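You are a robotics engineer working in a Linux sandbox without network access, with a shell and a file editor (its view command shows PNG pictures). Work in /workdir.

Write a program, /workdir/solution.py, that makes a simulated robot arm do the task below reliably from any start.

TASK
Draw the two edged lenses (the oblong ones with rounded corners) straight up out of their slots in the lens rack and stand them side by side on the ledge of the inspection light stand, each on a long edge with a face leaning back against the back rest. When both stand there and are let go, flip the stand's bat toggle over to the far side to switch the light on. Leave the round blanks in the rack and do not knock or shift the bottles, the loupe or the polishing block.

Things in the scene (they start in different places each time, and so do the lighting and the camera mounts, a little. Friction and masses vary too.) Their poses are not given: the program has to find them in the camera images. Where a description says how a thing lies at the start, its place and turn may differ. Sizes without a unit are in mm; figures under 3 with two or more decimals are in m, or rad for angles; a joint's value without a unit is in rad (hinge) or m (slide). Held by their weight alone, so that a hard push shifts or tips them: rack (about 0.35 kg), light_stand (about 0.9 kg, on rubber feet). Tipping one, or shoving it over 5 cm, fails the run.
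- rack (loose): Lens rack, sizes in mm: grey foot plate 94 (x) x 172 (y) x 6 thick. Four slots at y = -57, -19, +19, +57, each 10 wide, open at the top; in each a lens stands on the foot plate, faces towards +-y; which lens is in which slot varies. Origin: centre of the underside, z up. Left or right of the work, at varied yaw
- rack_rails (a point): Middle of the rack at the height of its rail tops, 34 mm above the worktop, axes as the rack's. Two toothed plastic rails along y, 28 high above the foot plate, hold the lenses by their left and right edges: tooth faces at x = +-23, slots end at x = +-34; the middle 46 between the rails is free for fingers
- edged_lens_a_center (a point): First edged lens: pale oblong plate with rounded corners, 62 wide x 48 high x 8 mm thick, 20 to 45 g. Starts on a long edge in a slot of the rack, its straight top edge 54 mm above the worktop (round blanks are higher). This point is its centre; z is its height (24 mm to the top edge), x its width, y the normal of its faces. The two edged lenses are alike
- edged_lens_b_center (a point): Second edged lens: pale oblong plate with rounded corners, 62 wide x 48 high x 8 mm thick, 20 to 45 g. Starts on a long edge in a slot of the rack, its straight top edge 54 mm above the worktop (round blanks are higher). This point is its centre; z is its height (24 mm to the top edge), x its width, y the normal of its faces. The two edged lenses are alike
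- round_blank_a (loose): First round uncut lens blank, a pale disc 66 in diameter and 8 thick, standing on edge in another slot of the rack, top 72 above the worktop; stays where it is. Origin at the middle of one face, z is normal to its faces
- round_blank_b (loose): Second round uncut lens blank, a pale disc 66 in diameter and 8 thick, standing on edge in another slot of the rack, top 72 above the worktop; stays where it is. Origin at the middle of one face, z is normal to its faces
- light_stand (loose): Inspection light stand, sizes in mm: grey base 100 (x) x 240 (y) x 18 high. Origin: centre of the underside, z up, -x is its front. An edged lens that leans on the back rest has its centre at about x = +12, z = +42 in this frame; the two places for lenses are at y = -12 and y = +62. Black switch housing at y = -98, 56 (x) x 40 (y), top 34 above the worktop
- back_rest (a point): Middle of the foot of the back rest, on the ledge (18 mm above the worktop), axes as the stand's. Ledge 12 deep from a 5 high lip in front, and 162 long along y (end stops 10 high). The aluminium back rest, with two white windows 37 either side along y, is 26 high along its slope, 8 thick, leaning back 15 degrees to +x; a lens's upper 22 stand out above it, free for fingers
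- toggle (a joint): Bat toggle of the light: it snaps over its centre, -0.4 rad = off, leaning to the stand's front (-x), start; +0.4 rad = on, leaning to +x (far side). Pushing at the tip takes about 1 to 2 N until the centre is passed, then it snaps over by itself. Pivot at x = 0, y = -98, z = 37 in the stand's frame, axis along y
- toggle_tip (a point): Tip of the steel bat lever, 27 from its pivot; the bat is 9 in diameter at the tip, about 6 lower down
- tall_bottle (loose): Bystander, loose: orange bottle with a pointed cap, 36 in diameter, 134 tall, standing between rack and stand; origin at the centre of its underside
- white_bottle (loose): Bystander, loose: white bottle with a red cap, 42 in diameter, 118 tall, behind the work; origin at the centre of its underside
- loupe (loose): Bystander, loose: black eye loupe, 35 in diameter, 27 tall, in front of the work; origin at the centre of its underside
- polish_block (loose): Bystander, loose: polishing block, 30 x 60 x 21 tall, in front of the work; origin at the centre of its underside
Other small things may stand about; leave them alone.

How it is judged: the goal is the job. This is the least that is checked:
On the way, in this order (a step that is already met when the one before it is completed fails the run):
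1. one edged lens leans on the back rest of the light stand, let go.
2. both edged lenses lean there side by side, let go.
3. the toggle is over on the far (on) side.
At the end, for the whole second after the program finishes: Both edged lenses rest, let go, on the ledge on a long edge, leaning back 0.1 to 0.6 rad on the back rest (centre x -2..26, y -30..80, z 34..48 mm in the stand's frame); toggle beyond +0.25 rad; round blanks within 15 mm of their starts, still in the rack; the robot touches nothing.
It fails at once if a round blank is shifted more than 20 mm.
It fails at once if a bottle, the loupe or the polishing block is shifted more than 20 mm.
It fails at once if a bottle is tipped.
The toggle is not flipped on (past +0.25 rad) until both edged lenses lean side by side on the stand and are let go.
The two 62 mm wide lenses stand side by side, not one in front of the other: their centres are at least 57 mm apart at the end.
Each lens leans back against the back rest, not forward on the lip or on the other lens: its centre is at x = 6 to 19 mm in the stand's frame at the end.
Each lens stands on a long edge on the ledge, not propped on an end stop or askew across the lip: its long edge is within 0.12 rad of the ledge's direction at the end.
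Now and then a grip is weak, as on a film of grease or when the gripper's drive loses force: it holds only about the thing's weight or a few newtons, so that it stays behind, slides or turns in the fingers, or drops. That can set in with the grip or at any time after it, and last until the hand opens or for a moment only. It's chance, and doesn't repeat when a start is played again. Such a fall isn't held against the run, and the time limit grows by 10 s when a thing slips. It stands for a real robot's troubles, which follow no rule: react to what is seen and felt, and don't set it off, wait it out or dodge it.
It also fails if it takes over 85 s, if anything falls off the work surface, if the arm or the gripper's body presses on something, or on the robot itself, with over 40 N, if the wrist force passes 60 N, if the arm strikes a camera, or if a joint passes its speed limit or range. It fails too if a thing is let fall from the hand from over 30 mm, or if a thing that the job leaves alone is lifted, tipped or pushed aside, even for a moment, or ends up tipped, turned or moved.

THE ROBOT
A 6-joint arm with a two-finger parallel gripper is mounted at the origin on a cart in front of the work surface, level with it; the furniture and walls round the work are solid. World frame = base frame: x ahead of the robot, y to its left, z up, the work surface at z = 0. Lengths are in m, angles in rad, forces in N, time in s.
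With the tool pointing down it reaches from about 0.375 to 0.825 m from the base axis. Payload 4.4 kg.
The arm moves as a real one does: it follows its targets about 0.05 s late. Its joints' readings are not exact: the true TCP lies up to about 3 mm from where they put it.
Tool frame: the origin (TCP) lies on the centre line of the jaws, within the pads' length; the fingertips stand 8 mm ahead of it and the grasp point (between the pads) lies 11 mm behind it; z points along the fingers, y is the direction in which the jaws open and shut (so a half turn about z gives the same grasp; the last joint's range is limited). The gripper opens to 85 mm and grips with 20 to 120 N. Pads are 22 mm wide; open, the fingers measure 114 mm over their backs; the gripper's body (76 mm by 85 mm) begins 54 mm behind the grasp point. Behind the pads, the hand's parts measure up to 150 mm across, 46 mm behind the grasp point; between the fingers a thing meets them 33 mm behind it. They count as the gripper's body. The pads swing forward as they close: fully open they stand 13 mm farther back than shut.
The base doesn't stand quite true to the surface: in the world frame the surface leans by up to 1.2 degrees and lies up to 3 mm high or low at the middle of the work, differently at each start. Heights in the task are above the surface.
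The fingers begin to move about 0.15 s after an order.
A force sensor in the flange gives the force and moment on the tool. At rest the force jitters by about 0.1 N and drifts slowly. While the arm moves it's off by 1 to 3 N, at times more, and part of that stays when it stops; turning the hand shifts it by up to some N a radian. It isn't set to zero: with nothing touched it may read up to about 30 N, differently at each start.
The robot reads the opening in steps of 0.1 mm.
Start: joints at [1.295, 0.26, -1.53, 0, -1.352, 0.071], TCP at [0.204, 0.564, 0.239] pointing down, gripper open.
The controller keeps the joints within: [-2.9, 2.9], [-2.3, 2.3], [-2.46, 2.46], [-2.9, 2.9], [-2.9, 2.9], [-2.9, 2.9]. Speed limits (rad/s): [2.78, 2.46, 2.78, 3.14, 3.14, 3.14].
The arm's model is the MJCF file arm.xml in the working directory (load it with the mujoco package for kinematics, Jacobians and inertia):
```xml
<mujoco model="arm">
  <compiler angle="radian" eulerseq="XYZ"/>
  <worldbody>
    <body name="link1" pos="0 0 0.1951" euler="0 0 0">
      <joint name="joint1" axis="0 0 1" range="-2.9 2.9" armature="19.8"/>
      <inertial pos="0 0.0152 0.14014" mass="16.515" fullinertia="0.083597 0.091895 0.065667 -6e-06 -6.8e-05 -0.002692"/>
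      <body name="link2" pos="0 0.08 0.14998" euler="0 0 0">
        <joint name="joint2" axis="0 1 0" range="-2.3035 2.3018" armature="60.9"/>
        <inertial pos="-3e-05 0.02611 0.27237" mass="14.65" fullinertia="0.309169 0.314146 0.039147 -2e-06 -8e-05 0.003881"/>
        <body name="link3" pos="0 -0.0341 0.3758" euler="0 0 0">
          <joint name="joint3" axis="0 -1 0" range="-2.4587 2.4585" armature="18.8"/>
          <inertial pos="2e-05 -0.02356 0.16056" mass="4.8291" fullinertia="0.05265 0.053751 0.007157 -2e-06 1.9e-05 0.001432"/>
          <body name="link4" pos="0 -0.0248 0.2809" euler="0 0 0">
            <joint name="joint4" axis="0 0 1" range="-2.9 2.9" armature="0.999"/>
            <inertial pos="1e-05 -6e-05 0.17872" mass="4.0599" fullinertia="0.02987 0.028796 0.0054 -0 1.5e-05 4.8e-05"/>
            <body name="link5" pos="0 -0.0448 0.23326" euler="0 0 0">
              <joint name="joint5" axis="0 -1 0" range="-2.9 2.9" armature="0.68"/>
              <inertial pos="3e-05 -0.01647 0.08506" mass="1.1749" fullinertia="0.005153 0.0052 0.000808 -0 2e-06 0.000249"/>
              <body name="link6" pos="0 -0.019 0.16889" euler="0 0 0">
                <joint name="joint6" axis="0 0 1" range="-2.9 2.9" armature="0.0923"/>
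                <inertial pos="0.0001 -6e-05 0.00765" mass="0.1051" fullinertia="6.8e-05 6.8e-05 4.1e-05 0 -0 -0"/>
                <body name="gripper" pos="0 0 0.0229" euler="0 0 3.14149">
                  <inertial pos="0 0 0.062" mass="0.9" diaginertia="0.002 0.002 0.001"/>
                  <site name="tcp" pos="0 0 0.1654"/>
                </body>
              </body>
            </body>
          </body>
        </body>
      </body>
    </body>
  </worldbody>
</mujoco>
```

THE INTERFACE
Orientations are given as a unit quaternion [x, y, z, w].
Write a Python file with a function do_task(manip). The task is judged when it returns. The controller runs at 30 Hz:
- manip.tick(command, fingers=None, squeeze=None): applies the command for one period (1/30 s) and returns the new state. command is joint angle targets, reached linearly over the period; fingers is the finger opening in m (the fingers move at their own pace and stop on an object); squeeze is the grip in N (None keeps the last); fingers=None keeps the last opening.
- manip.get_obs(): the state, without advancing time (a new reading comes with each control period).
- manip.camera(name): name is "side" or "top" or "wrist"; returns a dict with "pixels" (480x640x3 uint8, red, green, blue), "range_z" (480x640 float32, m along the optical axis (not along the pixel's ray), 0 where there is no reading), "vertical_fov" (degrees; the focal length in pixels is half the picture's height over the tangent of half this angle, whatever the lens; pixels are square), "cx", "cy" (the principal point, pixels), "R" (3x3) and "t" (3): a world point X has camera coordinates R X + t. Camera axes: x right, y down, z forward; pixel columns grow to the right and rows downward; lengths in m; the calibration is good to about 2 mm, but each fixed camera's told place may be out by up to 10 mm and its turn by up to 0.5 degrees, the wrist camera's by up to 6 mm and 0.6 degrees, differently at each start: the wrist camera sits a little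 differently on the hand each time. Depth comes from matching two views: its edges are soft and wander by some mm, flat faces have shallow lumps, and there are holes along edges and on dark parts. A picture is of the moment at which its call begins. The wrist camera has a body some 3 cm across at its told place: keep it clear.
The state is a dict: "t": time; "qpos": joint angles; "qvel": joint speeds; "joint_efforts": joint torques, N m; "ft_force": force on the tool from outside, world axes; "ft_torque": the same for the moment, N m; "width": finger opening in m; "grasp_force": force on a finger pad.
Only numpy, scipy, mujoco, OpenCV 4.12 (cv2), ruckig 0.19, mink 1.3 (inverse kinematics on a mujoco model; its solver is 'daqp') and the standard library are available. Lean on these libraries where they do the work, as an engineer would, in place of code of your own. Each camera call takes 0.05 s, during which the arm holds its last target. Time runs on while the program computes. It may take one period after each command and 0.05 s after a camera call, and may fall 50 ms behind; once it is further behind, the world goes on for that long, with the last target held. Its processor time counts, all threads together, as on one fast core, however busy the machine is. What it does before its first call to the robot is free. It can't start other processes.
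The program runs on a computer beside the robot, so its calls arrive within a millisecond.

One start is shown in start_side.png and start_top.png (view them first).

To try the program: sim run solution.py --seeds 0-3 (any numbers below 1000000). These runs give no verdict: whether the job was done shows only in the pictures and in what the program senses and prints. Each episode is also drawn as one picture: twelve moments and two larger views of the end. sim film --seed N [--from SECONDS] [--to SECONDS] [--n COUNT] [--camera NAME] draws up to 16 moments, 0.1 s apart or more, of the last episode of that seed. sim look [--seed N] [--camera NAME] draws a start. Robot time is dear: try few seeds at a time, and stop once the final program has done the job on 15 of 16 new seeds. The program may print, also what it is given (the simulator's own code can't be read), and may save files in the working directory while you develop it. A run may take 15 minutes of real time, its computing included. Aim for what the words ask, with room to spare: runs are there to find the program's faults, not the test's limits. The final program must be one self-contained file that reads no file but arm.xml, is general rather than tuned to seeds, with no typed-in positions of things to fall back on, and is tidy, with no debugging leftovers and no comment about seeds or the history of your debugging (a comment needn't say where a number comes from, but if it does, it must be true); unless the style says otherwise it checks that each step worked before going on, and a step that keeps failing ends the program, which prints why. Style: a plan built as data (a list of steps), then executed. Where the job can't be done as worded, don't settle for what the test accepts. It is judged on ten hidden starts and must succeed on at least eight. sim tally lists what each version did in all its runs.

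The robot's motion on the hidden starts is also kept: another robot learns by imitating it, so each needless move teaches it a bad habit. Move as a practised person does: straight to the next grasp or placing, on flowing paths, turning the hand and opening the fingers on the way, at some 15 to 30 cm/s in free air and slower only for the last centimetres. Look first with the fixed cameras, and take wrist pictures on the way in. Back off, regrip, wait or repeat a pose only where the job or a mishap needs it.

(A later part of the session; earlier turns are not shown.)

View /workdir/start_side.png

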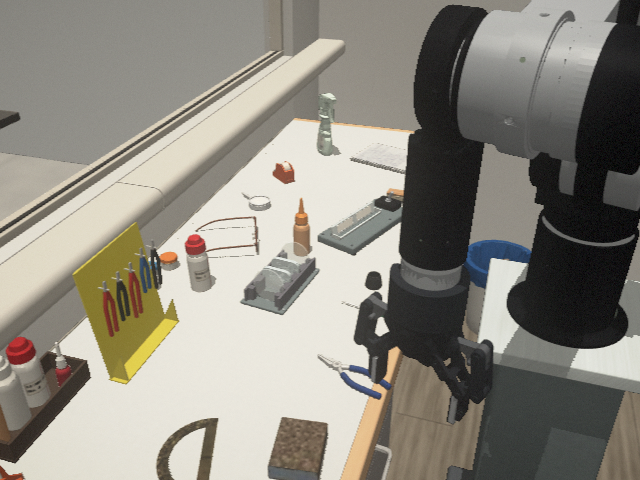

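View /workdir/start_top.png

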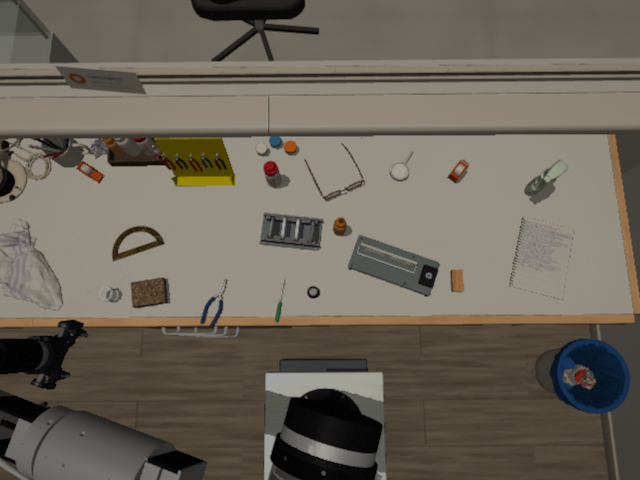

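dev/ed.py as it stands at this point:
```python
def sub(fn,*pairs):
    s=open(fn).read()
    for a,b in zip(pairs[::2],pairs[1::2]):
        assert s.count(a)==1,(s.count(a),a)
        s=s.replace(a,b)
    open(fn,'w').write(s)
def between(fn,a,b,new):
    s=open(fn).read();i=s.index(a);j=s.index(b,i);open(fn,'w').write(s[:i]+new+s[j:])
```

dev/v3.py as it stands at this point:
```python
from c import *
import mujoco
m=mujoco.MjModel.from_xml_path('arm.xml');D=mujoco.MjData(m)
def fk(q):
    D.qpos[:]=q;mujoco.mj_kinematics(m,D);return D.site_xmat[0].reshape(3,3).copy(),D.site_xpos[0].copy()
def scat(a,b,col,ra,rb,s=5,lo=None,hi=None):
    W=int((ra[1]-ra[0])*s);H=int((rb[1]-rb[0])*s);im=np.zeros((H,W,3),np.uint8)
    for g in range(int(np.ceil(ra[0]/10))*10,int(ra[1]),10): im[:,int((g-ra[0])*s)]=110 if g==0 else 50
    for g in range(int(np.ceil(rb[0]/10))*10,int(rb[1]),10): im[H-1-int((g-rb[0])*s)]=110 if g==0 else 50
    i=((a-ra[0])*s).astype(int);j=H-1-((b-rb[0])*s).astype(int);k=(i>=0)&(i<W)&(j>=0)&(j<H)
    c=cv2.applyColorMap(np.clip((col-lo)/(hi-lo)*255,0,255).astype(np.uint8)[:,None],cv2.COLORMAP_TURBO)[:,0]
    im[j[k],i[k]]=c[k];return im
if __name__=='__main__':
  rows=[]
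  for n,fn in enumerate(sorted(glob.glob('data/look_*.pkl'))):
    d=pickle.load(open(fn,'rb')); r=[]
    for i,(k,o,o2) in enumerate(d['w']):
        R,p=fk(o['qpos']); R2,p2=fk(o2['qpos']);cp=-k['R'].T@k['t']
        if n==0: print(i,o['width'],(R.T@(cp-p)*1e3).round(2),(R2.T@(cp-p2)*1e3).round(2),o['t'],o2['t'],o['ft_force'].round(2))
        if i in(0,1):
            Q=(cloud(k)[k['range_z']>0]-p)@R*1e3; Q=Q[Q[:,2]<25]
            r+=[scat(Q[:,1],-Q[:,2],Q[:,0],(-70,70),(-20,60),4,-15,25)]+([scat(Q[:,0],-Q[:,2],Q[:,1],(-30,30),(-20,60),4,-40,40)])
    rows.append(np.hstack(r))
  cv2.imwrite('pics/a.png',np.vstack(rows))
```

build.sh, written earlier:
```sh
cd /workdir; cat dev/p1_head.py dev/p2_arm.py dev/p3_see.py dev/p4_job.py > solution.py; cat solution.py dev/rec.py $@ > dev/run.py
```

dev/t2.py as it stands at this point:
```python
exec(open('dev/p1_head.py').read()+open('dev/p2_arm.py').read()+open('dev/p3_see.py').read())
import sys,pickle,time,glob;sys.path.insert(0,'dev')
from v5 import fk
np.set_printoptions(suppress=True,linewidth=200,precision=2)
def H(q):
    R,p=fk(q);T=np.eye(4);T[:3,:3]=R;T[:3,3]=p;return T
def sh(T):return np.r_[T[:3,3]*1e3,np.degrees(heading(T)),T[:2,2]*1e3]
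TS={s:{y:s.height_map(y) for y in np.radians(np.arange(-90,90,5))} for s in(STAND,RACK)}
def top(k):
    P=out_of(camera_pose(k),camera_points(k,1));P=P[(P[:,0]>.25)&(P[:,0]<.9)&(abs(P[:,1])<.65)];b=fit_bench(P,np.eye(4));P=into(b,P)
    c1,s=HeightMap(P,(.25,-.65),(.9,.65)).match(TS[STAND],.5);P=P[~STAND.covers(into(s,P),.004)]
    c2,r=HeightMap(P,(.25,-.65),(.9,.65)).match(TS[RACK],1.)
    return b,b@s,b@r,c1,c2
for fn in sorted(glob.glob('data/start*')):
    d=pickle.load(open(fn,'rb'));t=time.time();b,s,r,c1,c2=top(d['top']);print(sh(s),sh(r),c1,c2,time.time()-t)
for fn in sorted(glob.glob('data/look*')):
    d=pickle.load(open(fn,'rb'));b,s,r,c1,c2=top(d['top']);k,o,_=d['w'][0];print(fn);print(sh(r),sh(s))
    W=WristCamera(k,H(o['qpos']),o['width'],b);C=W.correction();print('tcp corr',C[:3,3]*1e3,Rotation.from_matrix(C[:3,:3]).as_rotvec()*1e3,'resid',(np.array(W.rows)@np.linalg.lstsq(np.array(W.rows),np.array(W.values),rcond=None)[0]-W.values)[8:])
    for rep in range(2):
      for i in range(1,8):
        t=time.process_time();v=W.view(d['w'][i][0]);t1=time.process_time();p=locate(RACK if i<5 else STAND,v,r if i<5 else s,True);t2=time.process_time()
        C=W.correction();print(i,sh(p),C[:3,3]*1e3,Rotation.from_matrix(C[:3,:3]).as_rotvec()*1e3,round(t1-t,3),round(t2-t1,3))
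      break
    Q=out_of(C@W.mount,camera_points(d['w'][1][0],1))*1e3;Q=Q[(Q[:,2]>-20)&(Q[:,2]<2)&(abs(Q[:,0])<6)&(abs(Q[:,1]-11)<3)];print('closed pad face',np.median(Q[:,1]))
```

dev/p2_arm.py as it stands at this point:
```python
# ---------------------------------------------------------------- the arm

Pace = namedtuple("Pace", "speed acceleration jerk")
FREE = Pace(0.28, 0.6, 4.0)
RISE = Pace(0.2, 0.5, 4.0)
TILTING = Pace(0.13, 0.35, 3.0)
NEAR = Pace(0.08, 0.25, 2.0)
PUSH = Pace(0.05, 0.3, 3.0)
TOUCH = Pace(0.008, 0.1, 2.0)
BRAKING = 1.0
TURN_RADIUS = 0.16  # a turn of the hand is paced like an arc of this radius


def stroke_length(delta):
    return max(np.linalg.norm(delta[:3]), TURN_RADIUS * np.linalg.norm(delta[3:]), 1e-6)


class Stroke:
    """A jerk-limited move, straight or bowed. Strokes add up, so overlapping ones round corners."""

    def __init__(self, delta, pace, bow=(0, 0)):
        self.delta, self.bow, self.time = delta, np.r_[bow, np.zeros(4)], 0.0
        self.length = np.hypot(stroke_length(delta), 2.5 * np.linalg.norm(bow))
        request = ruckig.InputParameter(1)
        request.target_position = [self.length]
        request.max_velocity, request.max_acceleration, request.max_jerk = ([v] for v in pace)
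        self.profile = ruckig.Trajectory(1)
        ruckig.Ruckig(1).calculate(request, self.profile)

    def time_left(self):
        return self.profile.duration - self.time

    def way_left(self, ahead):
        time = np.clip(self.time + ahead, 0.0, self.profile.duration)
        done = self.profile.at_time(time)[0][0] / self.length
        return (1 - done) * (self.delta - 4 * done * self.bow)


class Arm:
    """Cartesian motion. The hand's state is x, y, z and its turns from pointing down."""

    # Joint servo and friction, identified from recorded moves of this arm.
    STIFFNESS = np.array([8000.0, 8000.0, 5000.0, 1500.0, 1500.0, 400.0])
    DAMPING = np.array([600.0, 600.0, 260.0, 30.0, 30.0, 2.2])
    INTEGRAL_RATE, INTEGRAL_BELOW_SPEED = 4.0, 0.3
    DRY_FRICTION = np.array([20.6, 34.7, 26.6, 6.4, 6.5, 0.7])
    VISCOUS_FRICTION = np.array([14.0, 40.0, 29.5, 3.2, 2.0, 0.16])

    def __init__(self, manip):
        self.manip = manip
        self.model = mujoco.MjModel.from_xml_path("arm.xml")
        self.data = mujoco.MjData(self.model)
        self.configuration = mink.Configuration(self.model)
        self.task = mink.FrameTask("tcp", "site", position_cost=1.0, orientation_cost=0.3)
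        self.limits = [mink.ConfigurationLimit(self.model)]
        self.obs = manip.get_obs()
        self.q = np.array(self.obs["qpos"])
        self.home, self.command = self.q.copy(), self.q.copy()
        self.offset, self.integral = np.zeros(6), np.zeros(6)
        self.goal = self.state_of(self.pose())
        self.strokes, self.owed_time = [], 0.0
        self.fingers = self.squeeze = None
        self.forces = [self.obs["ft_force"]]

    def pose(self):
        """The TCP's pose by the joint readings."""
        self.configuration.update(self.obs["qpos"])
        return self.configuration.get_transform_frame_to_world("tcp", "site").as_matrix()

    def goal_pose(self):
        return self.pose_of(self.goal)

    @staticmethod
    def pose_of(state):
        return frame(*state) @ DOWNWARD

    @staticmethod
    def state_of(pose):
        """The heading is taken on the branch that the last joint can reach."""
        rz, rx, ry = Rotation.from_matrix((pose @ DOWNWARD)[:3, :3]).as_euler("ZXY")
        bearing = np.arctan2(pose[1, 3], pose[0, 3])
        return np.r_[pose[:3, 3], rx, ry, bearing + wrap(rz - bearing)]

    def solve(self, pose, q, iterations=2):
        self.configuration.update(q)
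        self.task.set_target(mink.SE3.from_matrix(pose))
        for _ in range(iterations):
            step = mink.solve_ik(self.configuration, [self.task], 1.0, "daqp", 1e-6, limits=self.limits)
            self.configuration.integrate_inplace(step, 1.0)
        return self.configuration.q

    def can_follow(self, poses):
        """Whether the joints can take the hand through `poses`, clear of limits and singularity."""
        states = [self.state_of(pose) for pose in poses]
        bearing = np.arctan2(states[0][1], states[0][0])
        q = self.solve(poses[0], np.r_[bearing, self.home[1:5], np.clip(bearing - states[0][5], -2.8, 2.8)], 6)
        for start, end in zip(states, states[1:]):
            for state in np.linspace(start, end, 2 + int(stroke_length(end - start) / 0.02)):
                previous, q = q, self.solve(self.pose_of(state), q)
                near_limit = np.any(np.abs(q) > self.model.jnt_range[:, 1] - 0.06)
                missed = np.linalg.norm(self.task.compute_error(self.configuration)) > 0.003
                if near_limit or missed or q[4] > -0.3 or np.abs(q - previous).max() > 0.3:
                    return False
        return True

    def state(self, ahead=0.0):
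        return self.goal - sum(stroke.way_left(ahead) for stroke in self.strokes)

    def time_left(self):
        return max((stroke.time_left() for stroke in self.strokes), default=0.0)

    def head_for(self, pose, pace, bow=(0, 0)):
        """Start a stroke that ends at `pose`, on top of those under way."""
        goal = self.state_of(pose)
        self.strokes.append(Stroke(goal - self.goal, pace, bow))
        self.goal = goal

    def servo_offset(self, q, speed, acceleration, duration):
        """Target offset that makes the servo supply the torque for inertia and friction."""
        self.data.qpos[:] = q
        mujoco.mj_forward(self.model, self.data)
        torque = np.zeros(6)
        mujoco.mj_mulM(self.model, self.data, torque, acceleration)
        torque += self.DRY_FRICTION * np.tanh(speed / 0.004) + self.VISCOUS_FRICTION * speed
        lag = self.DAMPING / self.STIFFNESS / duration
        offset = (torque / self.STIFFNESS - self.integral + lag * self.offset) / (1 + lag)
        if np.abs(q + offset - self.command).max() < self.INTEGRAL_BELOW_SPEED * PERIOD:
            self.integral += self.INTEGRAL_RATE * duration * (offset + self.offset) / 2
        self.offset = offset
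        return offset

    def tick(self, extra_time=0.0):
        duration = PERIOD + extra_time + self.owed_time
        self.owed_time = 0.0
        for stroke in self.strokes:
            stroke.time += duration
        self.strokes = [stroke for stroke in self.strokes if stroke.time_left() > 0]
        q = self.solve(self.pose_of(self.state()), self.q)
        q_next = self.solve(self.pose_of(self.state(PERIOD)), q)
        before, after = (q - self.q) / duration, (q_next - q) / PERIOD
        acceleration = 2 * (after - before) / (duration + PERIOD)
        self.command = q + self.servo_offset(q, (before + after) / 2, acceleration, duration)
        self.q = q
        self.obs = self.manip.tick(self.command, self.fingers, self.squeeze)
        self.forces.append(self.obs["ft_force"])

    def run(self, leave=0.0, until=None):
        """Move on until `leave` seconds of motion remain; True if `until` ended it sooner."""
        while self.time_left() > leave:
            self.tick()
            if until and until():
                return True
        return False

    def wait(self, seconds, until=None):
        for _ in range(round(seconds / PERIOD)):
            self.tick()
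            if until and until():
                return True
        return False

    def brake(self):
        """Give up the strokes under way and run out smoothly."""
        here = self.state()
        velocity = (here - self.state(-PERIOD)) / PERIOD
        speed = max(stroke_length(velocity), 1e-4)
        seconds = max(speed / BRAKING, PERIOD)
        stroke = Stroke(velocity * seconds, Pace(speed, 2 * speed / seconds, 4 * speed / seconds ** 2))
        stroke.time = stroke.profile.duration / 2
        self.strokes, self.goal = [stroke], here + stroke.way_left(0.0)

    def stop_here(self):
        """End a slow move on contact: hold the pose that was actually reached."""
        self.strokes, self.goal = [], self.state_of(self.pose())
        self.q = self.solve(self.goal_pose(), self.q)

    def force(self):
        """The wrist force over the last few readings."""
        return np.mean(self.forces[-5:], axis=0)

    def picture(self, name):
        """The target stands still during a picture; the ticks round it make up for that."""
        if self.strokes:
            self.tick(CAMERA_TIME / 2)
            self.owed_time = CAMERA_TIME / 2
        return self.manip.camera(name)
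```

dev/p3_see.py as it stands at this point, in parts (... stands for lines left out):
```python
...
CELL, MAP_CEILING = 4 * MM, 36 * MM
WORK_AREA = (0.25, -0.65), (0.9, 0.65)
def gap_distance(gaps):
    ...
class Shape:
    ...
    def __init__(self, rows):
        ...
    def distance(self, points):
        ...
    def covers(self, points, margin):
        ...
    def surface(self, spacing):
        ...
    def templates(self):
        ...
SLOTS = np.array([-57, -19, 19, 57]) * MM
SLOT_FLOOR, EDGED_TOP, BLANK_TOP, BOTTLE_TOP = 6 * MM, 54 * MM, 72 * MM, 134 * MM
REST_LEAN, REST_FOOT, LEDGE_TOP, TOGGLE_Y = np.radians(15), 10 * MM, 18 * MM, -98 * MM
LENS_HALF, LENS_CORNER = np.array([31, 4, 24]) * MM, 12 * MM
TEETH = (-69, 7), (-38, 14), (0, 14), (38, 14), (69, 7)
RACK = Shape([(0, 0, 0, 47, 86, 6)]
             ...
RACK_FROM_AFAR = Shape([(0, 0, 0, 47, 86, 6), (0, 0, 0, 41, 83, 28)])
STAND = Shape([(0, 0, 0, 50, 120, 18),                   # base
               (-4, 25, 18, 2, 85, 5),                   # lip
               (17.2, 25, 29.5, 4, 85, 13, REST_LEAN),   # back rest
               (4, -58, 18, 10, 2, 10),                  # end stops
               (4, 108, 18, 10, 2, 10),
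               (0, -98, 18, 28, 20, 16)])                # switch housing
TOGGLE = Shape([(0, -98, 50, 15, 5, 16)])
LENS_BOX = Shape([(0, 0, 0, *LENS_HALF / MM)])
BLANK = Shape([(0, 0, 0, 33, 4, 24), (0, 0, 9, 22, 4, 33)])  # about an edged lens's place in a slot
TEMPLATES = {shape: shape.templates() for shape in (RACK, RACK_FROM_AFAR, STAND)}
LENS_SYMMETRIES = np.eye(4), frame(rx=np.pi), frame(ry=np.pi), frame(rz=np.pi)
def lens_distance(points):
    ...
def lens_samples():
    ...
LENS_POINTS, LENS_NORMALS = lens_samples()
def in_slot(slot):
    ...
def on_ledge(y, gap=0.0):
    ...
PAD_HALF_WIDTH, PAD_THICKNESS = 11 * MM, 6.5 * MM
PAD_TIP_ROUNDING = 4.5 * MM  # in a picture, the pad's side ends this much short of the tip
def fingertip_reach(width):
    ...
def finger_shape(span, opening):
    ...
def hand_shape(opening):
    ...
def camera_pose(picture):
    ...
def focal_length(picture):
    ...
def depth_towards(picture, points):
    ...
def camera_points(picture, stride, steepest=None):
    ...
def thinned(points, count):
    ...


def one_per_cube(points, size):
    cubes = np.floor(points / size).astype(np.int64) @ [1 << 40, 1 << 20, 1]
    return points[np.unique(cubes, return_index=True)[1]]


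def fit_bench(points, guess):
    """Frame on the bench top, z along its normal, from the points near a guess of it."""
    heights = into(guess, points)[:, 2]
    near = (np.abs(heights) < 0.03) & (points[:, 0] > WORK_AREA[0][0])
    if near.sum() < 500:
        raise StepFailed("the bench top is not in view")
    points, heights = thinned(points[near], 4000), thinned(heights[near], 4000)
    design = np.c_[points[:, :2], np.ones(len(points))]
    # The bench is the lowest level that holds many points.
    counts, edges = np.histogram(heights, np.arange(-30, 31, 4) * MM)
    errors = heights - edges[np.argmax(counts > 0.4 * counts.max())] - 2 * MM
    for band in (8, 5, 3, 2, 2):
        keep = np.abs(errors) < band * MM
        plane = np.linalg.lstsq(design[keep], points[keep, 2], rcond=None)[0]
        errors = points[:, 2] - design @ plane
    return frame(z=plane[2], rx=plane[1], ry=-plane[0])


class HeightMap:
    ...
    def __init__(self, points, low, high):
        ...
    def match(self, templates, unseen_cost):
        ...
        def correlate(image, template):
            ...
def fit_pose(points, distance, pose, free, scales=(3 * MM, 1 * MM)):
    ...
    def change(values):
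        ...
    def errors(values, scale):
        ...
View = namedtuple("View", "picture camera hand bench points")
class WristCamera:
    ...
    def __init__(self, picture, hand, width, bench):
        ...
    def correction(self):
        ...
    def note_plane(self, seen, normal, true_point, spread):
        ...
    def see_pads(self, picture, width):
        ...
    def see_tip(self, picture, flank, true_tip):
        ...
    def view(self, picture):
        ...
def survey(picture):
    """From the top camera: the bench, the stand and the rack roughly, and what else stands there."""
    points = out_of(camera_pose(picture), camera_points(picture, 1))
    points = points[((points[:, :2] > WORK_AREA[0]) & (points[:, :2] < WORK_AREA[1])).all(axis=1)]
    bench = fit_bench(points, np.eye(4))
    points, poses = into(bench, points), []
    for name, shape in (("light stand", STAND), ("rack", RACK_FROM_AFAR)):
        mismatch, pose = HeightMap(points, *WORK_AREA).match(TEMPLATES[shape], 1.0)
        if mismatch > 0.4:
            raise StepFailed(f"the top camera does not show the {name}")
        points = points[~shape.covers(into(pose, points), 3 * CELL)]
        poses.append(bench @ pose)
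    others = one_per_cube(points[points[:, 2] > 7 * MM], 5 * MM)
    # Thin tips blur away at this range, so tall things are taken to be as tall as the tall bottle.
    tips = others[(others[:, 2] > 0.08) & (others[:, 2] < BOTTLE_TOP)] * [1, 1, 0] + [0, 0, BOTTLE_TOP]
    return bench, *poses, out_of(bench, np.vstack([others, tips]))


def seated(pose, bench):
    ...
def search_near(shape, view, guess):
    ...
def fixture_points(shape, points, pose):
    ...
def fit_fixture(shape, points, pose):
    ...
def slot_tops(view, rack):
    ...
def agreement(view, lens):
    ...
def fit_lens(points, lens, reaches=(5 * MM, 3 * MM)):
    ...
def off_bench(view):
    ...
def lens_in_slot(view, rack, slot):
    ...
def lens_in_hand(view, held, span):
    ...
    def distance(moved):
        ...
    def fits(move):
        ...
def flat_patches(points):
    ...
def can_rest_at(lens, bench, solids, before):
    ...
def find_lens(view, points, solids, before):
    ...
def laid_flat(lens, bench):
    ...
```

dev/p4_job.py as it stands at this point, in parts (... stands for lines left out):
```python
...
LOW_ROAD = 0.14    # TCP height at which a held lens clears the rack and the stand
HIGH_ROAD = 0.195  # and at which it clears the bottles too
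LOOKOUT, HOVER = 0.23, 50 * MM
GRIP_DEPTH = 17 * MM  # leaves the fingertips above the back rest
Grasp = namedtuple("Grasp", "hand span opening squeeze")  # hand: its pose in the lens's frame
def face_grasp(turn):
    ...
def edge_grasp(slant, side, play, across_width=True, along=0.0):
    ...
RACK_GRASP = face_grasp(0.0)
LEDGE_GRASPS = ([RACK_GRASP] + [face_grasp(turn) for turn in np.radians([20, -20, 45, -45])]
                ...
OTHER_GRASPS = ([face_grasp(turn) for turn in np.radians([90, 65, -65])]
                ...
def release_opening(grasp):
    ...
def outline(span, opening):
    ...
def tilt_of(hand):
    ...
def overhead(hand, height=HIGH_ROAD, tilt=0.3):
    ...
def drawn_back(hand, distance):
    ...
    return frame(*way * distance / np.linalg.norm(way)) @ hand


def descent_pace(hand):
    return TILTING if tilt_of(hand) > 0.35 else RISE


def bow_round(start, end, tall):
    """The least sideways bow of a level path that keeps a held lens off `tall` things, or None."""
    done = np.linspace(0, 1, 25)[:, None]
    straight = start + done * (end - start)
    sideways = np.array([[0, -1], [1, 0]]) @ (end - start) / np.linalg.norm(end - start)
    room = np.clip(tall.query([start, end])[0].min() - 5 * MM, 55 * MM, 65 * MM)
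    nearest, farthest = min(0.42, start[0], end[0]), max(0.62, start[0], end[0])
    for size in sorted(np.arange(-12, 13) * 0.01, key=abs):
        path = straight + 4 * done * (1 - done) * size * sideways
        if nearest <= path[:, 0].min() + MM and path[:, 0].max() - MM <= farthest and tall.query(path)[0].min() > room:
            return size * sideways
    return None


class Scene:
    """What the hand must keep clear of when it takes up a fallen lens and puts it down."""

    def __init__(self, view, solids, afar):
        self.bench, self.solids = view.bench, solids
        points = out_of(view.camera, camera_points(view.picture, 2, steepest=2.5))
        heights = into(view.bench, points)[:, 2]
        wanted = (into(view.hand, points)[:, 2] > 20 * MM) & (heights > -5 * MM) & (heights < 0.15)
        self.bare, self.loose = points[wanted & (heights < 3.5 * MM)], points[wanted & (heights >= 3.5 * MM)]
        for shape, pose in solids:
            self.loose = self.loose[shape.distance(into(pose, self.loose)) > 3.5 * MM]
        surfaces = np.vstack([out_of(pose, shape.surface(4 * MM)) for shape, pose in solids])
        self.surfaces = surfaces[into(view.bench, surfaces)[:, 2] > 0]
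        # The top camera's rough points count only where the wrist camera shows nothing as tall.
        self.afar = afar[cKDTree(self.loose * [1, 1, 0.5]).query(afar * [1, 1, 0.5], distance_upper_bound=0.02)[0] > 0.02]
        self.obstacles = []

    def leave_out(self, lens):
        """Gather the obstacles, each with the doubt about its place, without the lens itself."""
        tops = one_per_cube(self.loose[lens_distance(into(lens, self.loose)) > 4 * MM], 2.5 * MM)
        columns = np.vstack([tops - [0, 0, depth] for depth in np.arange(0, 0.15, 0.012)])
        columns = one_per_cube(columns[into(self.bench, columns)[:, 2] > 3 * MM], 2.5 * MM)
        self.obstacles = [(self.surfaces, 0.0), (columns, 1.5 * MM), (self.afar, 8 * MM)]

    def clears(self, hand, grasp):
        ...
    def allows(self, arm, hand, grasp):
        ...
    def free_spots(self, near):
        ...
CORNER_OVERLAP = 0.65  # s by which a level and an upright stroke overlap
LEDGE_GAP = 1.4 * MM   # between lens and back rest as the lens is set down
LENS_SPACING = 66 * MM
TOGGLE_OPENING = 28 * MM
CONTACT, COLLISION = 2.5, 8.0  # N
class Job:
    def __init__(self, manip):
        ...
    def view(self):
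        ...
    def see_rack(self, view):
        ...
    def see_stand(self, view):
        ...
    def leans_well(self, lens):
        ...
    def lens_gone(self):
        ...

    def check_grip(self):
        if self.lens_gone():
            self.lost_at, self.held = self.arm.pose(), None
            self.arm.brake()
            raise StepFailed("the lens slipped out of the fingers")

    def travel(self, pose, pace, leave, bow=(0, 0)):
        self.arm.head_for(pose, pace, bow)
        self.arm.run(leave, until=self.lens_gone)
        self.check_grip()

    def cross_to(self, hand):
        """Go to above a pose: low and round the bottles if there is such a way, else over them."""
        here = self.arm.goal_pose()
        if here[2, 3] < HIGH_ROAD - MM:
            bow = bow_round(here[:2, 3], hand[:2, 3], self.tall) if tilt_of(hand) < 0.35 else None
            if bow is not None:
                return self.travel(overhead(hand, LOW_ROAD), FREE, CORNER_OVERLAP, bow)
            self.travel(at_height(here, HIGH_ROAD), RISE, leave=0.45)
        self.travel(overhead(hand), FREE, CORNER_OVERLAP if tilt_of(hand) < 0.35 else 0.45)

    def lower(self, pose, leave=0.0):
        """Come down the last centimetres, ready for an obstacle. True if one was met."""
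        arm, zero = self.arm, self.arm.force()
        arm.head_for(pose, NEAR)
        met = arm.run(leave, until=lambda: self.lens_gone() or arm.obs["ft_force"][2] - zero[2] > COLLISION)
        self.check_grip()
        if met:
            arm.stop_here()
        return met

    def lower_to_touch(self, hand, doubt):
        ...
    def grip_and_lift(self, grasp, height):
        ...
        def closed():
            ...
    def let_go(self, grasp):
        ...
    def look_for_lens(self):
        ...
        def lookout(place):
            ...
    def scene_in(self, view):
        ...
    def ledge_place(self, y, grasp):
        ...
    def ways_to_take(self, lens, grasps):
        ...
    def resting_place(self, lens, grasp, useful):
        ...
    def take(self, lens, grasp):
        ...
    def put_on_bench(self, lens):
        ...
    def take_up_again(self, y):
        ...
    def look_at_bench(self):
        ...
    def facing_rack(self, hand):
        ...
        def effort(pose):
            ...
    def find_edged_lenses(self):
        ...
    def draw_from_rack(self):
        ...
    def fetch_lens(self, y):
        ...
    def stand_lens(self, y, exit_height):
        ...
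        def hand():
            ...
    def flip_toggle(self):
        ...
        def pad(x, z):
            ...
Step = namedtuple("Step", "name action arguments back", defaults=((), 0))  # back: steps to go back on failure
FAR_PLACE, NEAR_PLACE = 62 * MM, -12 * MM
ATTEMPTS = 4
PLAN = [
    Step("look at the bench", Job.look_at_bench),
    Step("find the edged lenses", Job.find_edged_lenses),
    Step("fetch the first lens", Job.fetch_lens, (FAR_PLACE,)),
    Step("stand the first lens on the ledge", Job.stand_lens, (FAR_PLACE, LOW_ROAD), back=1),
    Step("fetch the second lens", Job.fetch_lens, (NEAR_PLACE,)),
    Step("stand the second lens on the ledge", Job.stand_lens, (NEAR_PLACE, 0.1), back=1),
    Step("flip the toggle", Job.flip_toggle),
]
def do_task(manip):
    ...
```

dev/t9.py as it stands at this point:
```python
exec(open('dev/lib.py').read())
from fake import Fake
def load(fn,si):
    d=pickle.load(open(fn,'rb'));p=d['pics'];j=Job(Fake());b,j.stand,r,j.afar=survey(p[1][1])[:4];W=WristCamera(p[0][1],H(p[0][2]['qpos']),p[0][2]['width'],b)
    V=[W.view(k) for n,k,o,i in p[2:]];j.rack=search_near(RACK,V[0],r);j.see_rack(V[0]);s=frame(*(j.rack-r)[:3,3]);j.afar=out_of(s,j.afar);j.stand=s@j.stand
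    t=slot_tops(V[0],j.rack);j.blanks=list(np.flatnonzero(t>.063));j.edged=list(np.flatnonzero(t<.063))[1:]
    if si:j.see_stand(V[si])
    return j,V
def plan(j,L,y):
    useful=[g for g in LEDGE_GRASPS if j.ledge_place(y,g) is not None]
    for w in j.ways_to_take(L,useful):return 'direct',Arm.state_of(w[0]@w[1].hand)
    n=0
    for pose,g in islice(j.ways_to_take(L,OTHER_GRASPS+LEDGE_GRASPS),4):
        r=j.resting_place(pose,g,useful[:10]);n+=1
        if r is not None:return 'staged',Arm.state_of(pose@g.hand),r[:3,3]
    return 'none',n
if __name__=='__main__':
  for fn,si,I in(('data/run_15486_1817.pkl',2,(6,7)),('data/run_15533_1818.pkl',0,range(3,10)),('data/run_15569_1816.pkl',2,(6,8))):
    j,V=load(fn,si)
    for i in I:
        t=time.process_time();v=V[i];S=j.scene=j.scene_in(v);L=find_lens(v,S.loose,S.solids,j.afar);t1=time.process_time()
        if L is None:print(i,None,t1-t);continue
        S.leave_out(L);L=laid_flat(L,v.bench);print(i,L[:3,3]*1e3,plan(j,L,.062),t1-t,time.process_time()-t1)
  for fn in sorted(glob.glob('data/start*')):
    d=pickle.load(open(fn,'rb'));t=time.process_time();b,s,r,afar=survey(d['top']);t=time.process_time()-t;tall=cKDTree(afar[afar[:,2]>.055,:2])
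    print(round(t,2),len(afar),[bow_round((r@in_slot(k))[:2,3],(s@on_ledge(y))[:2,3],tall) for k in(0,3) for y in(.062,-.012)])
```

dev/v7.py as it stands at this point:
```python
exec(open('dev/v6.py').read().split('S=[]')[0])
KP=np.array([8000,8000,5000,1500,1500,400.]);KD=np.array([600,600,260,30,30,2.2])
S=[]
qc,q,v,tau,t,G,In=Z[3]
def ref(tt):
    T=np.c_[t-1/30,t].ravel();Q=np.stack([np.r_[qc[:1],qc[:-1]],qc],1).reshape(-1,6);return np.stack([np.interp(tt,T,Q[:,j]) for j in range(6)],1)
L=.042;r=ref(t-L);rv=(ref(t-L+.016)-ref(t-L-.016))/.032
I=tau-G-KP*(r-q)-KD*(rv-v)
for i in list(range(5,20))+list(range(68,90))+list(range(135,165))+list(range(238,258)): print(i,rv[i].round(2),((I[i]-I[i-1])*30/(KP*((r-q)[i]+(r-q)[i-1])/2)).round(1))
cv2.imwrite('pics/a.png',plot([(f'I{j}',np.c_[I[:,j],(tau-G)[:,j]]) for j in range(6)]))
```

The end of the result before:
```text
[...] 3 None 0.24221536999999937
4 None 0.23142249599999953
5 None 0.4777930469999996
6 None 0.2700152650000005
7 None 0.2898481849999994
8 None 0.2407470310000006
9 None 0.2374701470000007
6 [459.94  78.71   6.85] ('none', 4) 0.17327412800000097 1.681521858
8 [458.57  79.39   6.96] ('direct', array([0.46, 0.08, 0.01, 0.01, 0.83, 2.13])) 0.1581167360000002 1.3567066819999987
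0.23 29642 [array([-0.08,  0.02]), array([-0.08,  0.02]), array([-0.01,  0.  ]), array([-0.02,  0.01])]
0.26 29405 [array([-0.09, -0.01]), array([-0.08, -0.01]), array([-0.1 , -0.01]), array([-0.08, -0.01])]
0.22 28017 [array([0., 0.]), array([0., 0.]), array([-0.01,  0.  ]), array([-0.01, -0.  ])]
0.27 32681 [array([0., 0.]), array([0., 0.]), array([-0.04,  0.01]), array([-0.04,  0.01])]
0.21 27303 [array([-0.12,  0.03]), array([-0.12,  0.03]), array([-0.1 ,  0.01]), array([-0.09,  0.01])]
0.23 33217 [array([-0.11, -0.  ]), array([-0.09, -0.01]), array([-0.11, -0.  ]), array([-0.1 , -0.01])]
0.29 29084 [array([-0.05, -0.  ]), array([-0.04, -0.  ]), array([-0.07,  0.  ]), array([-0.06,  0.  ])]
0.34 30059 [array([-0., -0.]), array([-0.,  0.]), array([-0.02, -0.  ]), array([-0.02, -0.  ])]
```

```bash
cd /workdir; python - <<'E'
import sys;sys.path.insert(0,'dev')
from ed import *
sub('dev/p2_arm.py','pace, bow=(0, 0)):\n        self.delta','pace, bow=STRAIGHT):\n        self.delta','np.r_[bow, np.zeros(4)]','np.r_[bow, np.zeros(3)]','pose, pace, bow=(0, 0))','pose, pace, bow=STRAIGHT)','BRAKING = 1.0\n','STRAIGHT = np.zeros(3)\nBRAKING = 1.0\n')
f='dev/p3_see.py'
sub(f,'''def fit_bench''','''def without_specks(points, radius):
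    return points[np.isfinite(cKDTree(points).query(points, [4], distance_upper_bound=radius)[0][:, 0])]


def fit_bench''','''    others = one_per_cube(points[points[:, 2] > 7 * MM], 5 * MM)
''','''    low = points[(points[:, 2] > 7 * MM) & (points[:, 2] < 0.15)]
    others = np.vstack([without_specks(one_per_cube(low, 5 * MM), 9 * MM), one_per_cube(points[points[:, 2] > 0.15], 15 * MM)])
''')
f='dev/p4_job.py'
between(f,'def bow_round','class Scene','''def bow_past(start, end, tall, safe_height):
    """The least bow, sideways or upwards, that takes the low road past `tall` things; or None."""
    done = np.linspace(0, 1, 25)[:, None]
    straight = np.c_[start + done * (end - start), np.full(len(done), LOW_ROAD)]
    up = np.array([0, 0, 1.0])
    side = np.cross(up, straight[-1] - straight[0]) / np.linalg.norm(end - start)
    room = np.clip(tall.query([start, end])[0].min() - 5 * MM, 55 * MM, 65 * MM)
    bows = [size * 0.01 * side for size in range(-5, 6)] + [size * 0.01 * up for size in range(1, 9)]
    for bow in sorted(bows, key=np.linalg.norm):
        path = straight + 4 * done * (1 - done) * bow
        if np.all((tall.query(path[:, :2])[0] > room) | (path[:, 2] > safe_height)):
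            return bow
    return None


''')
between(f,'    def cross_to','    def lower(','''    def cross_to(self, hand):
        """Go to above a pose on an arc past the bottles, or on the high road if none will do."""
        here = self.arm.goal_pose()
        height = HIGH_ROAD if self.held is not None else HIGH_ROAD - 0.03
        if here[2, 3] < height - MM:
            bow = bow_past(here[:2, 3], hand[:2, 3], self.tall, height - 3 * MM)
            if bow is not None:
                return self.travel(overhead(hand, LOW_ROAD), FREE, CORNER_OVERLAP, bow)
            self.travel(at_height(here, height), RISE, leave=0.45)
        self.travel(overhead(hand, height), FREE, CORNER_OVERLAP if tilt_of(hand) < 0.35 else 0.45)

''')
sub(f,'leave, bow=(0, 0))','leave, bow=STRAIGHT)','tops = one_per_cube(self.loose[lens_distance(into(lens, self.loose)) > 4 * MM], 2.5 * MM)','tops = one_per_cube(without_specks(self.loose[lens_distance(into(lens, self.loose)) > 4 * MM], 4 * MM), 2.5 * MM)')
sub('dev/t9.py','bow_round(','bow_past(',',tall) for',',tall,.192) for')
E
sh dev/build.sh; OMP_NUM_THREADS=1 OPENBLAS_NUM_THREADS=1 python dev/t9.py
```

```text
6 [616.82  32.97   3.03] ('staged', array([ 0.62,  0.03,  0.01, -0.  , -0.19, -1.74]), array([ 0.47, -0.04,  0.  ])) 0.21762755 1.649849325
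7 [617.19  32.93   3.02] ('staged', array([ 0.62,  0.03,  0.01, -0.01, -0.19, -1.77]), array([ 0.47, -0.04,  0.  ])) 0.21982670100000012 1.4508111000000001
3 None 0.2673386839999994
4 None 0.24439579600000005
5 None 0.39737081200000013
6 None 0.15902150899999956
7 None 0.17500303599999967
8 None 0.17115921200000006
9 None 0.16515492399999943
6 [459.94  78.71   6.85] ('none', 4) 0.1284098870000001 4.076974013
8 [458.57  79.39   6.96] ('direct', array([0.46, 0.08, 0.01, 0.01, 0.83, 2.13])) 0.1962636730000007 1.1754803309999993
0.33 12303 [array([0.  , 0.  , 0.08]), array([0.  , 0.  , 0.07]), array([-0.01,  0.  ,  0.  ]), array([-0.02,  0.01,  0.  ])]
0.35 12427 [array([0.  , 0.  , 0.06]), array([0.  , 0.  , 0.06]), array([0.  , 0.  , 0.07]), array([0.  , 0.  , 0.07])]
0.35 12093 [array([ 0.,  0., -0.]), array([ 0.,  0., -0.]), array([-0.01,  0.  , -0.  ]), array([-0.01, -0.  ,  0.  ])]
0.35 16772 [array([ 0.,  0., -0.]), array([ 0.,  0., -0.]), array([-0.04,  0.01, -0.  ]), array([-0.04,  0.01, -0.  ])]
0.33 10979 [array([0.  , 0.  , 0.06]), array([0.  , 0.  , 0.06]), array([0.  , 0.  , 0.07]), array([0.  , 0.  , 0.06])]
0.36 16103 [array([0.  , 0.  , 0.06]), array([0.  , 0.  , 0.06]), array([0.  , 0.  , 0.08]), array([0.  , 0.  , 0.07])]
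0.31 11640 [array([-0.05, -0.  ,  0.  ]), array([-0.04, -0.  ,  0.  ]), array([0.  , 0.  , 0.07]), array([0.  , 0.  , 0.06])]
0.27 13139 [array([-0., -0.,  0.]), array([-0.,  0.,  0.]), array([-0.02, -0.  ,  0.  ]), array([-0.02, -0.  ,  0.  ])]
```

```bash
cd /workdir; cat > dev/t10.py <<'E'
exec(open('dev/t9.py').read().split("if __name__")[0])
j,V=load('data/run_15569_1816.pkl',2);v=V[6];S=j.scene=j.scene_in(v);L=find_lens(v,S.loose,S.solids,j.afar);S.leave_out(L);L=laid_flat(L,v.bench)
print([j.ledge_place(.062,g) for g in LEDGE_GRASPS]);sp=S.free_spots(L);print(len(sp),[s[:2,3] for s in sp[:24:2]])
print([Arm.state_of(p@g.hand) for p,g in islice(j.ways_to_take(L,OTHER_GRASPS+LEDGE_GRASPS),4)])
for s in sp[:6:2]:
  for g in LEDGE_GRASPS[5:13]:
    print(''.join((lambda h:'A' if S.allows(j.arm,h,g) else 'c' if S.clears(h,g) else '.')(s@frame(rz=y)@frame(z=.004,rx=np.pi/2)@g.hand) for y in np.arange(12)*np.pi/6),end=' ')
  print()
from v3 import scat
P=np.vstack([p for p,_ in S.obstacles]+[out_of(L,LENS_POINTS)])*1e3;cv2.imwrite('pics/a.png',scat(-P[:,1],P[:,0],P[:,2],(-450,450),(250,800),1.6,-20,140))
E
python dev/t10.py
```

View /workdir/pics/a.png

```text
[0.062, 0.062, 0.062, None, 0.062, None, None, None, None, 0.062, 0.062, None, 0.062, None, None, None, None, 0.062, 0.062, None, 0.062]
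1 [array([0.61, 0.23])]
[array([ 0.46,  0.08,  0.01,  0.01, -0.01,  2.71]), array([ 0.46,  0.08,  0.01, -0.01,  0.01, -0.43]), array([0.46, 0.08, 0.01, 0.01, 0.01, 1.14]), array([ 0.46,  0.08,  0.01, -0.01, -0.01, -2.  ])]
............ ............ A........... ............ ............ ............ A........... ............
```

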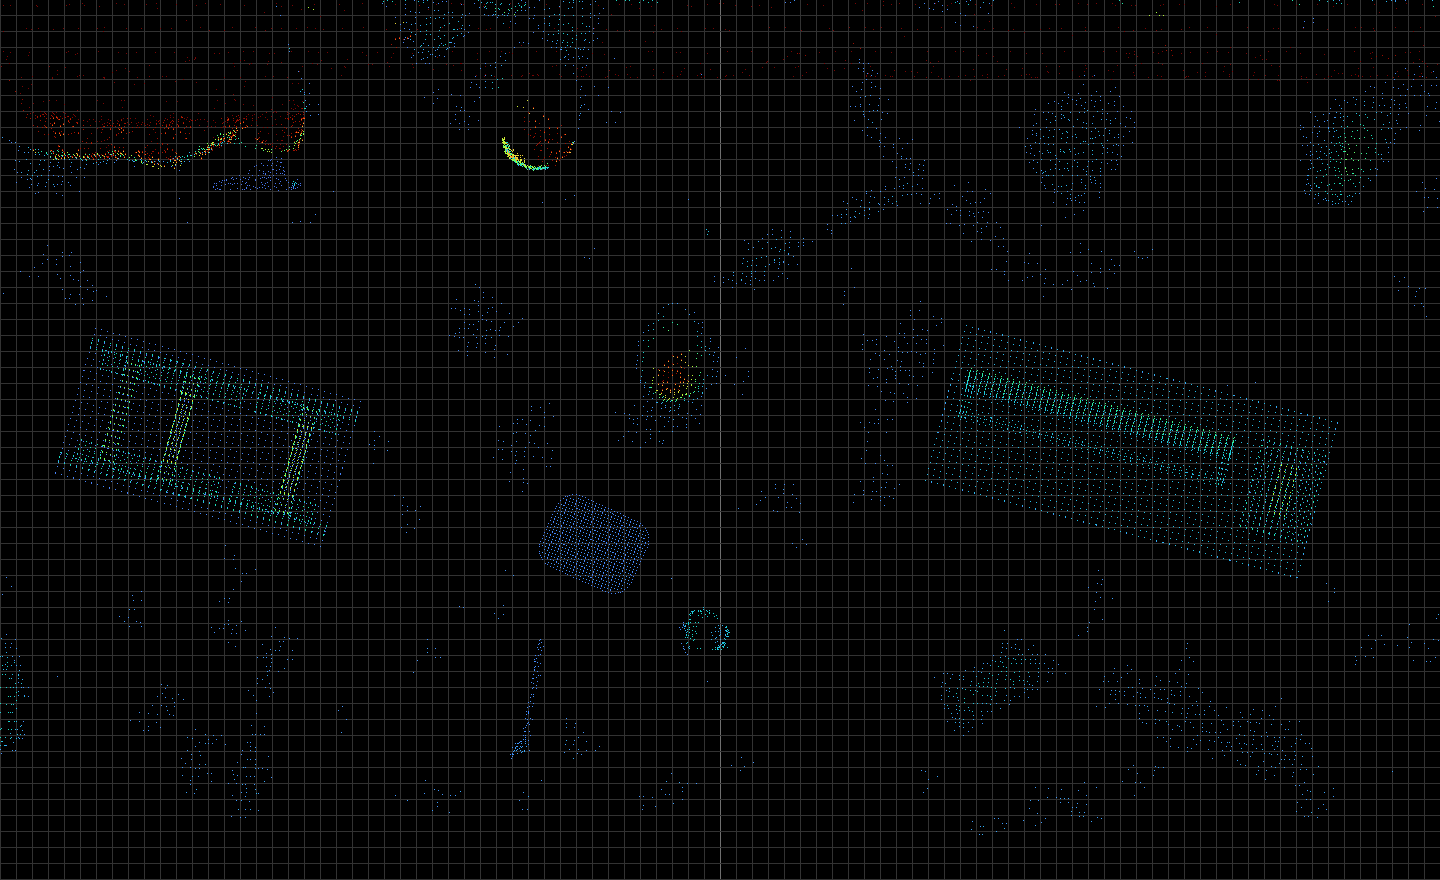

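```bash
cd /workdir; python - <<'E'
import sys;sys.path.insert(0,'dev')
from ed import *
f='dev/p3_see.py'
between(f,'    for band in (8, 5, 3, 2, 2):','    return frame(z=plane[2]','''    band = 8 * MM
    for _ in range(8):
        keep = np.abs(errors) < band
        plane = np.linalg.lstsq(design[keep], points[keep, 2], rcond=None)[0]
        errors = points[:, 2] - design @ plane
        band = min(8 * MM, 4 * np.median(np.abs(errors[keep])))
''')
f='dev/p4_job.py'
between(f,"        # The top camera's rough points count","        self.obstacles = []",'''        # The top camera's rough points count only where the wrist camera knows no better.
        replaced = cKDTree(self.loose * [1, 1, 0.5]).query(afar * [1, 1, 0.5], distance_upper_bound=0.02)[0] < 0.02
        disproved = cKDTree(self.bare).query(afar, distance_upper_bound=0.015)[0] < 0.015
        self.afar = afar[~replaced & ~disproved]
''')
sub(f,'useful[:10]','useful')
E
sh dev/build.sh; cat > dev/t11.py <<'E'
exec(open('dev/t9.py').read().split("if __name__")[0])
fn=sys.argv[1];rng=np.random.default_rng(int(sys.argv[2]));j,V=load(fn,2);print(len(j.afar),sh(V[0].bench))
S=j.scene=j.scene_in(V[2]);S.loose=S.loose[:0];S.afar=j.afar;S.leave_out(np.eye(4));occ=cKDTree(np.vstack([p for p,_ in S.obstacles])[lambda_:=slice(None)]*[1,1,0])
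G=np.mgrid[.33:.75:.005,-.5:.5:.005,0:1].reshape(3,-1).T;G=out_of(S.bench,G);res=[]
while len(res)<14:
    u=rng.uniform(.1,.9);p=j.rack[:2,3]*u+j.stand[:2,3]*(1-u)+rng.normal(0,.06,2);L=S.bench@frame(*p,.004,rz=rng.uniform(0,6.3),rx=np.pi/2)
    if occ.query(out_of(L,LENS_POINTS)*[1,1,0])[0].min()<.003:continue
    S.bare=G[(abs(G[:,:2]-p)<[.22,.13]).all(1)];t=time.process_time();r=plan(j,L,rng.choice([.062]));res.append(r[0]);print(p,r[0],r[1] if r[0]=='none' else '',round(time.process_time()-t,1),end=' | ')
print(Counter(res))
E
export OMP_NUM_THREADS=1 OPENBLAS_NUM_THREADS=1; python dev/t9.py | head -11; for f in data/run_15326_1669.pkl data/run_15342_1670.pkl data/run_15338_1671.pkl data/run_15327_1675.pkl; do python dev/t11.py $f 0 > /tmp/$(basename $f).txt & done; wait; cat /tmp/run_*.txt
```

```text
6 [616.87  33.09   3.07] ('staged', array([ 0.62,  0.03,  0.01, -0.  , -0.19, -1.74]), array([0.57, 0.08, 0.  ])) 0.19252587099999996 0.866201088
7 [617.23  33.03   3.06] ('staged', array([ 0.62,  0.03,  0.01, -0.01, -0.19, -1.77]), array([0.57, 0.08, 0.  ])) 0.15029167700000023 0.815329781
3 None 0.1817107349999998
4 None 0.22226433400000012
5 None 0.4651018899999997
6 None 0.3560341339999997
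7 None 0.2575895380000004
8 None 0.44131914799999983
9 None 0.27510763499999946
6 [459.91  78.71   6.85] ('staged', array([ 0.46,  0.08,  0.01,  0.01, -0.01,  2.71]), array([0.46, 0.08, 0.01])) 0.12641909500000015 1.5276295459999991
8 [458.55  79.39   6.96] ('direct', array([0.46, 0.08, 0.01, 0.01, 0.83, 2.13])) 0.2050454429999995 1.1056458560000006
10575 [  0.     0.    -1.06  -0.    -1.56 -18.23]
[ 0.41 -0.05] none 4 1.6 | [ 0.34 -0.05] none 4 1.5 | [ 0.4  -0.08] none 4 1.6 | [ 0.36 -0.03] none 4 1.2 | [0.43 0.  ] none 4 1.3 | [0.44 0.19] staged  1.6 | [ 0.6  -0.08] staged  1.4 | [ 0.41 -0.05] none 4 1.2 | [ 0.6  -0.07] none 4 1.4 | [ 0.38 -0.07] none 4 1.2 | [ 0.4  -0.11] none 4 1.5 | [ 0.37 -0.07] none 4 1.2 | [ 0.38 -0.07] none 4 1.2 | [ 0.4  -0.06] none 4 1.5 | Counter({'none': 12, 'staged': 2})
10848 [  0.     0.     0.     0.     2.14 -18.84]
[ 0.48 -0.01] direct  0.8 | [ 0.56 -0.1 ] direct  0.8 | [ 0.58 -0.1 ] staged  1.0 | [ 0.68 -0.17] staged  1.0 | [0.48 0.03] staged  1.6 | [ 0.5  -0.04] staged  1.8 | [ 0.57 -0.12] staged  0.8 | [ 0.53 -0.08] direct  0.6 | [0.51 0.16] staged  1.2 | [ 0.44 -0.06] direct  0.7 | [0.63 0.19] direct  0.8 | [ 0.51 -0.13] staged  1.5 | [ 0.67 -0.17] staged  1.4 | [ 0.52 -0.36] none 4 1.1 | Counter({'staged': 8, 'direct': 5, 'none': 1})
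10595 [ 0.    0.   10.64 -0.   17.69  1.71]
[ 0.56 -0.06] staged  1.4 | [0.45 0.09] staged  1.0 | [0.48 0.02] staged  4.2 | [0.63 0.21] none 4 1.2 | [ 0.44 -0.04] staged  1.4 | [ 0.59 -0.05] staged  1.6 | [0.46 0.15] none 4 3.5 | [0.49 0.04] none 4 1.7 | [0.46 0.12] none 4 3.9 | [0.47 0.06] staged  1.0 | [0.45 0.17] staged  1.2 | [ 0.44 -0.06] staged  1.3 | [0.48 0.07] direct  1.1 | [ 0.53 -0.02] staged  1.9 | Counter({'staged': 9, 'none': 4, 'direct': 1})
10837 [  0.     0.    -9.92  -0.01 -16.56  -7.9 ]
[ 0.48 -0.03] direct  0.7 | [ 0.56 -0.1 ] staged  0.7 | [ 0.57 -0.07] direct  0.8 | [ 0.58 -0.11] staged  2.6 | [0.55 0.08] none 4 1.1 | [0.61 0.22] none 4 1.1 | [ 0.52 -0.01] staged  2.0 | [ 0.68 -0.17] staged  1.0 | [ 0.59 -0.06] direct  0.9 | [ 0.62 -0.07] none 1 3.4 | [ 0.5  -0.06] staged  1.2 | [ 0.62 -0.06] direct  0.7 | [ 0.54 -0.06] direct  0.6 | [ 0.6  -0.07] direct  0.6 | Counter({'direct': 6, 'staged': 5, 'none': 3})
```

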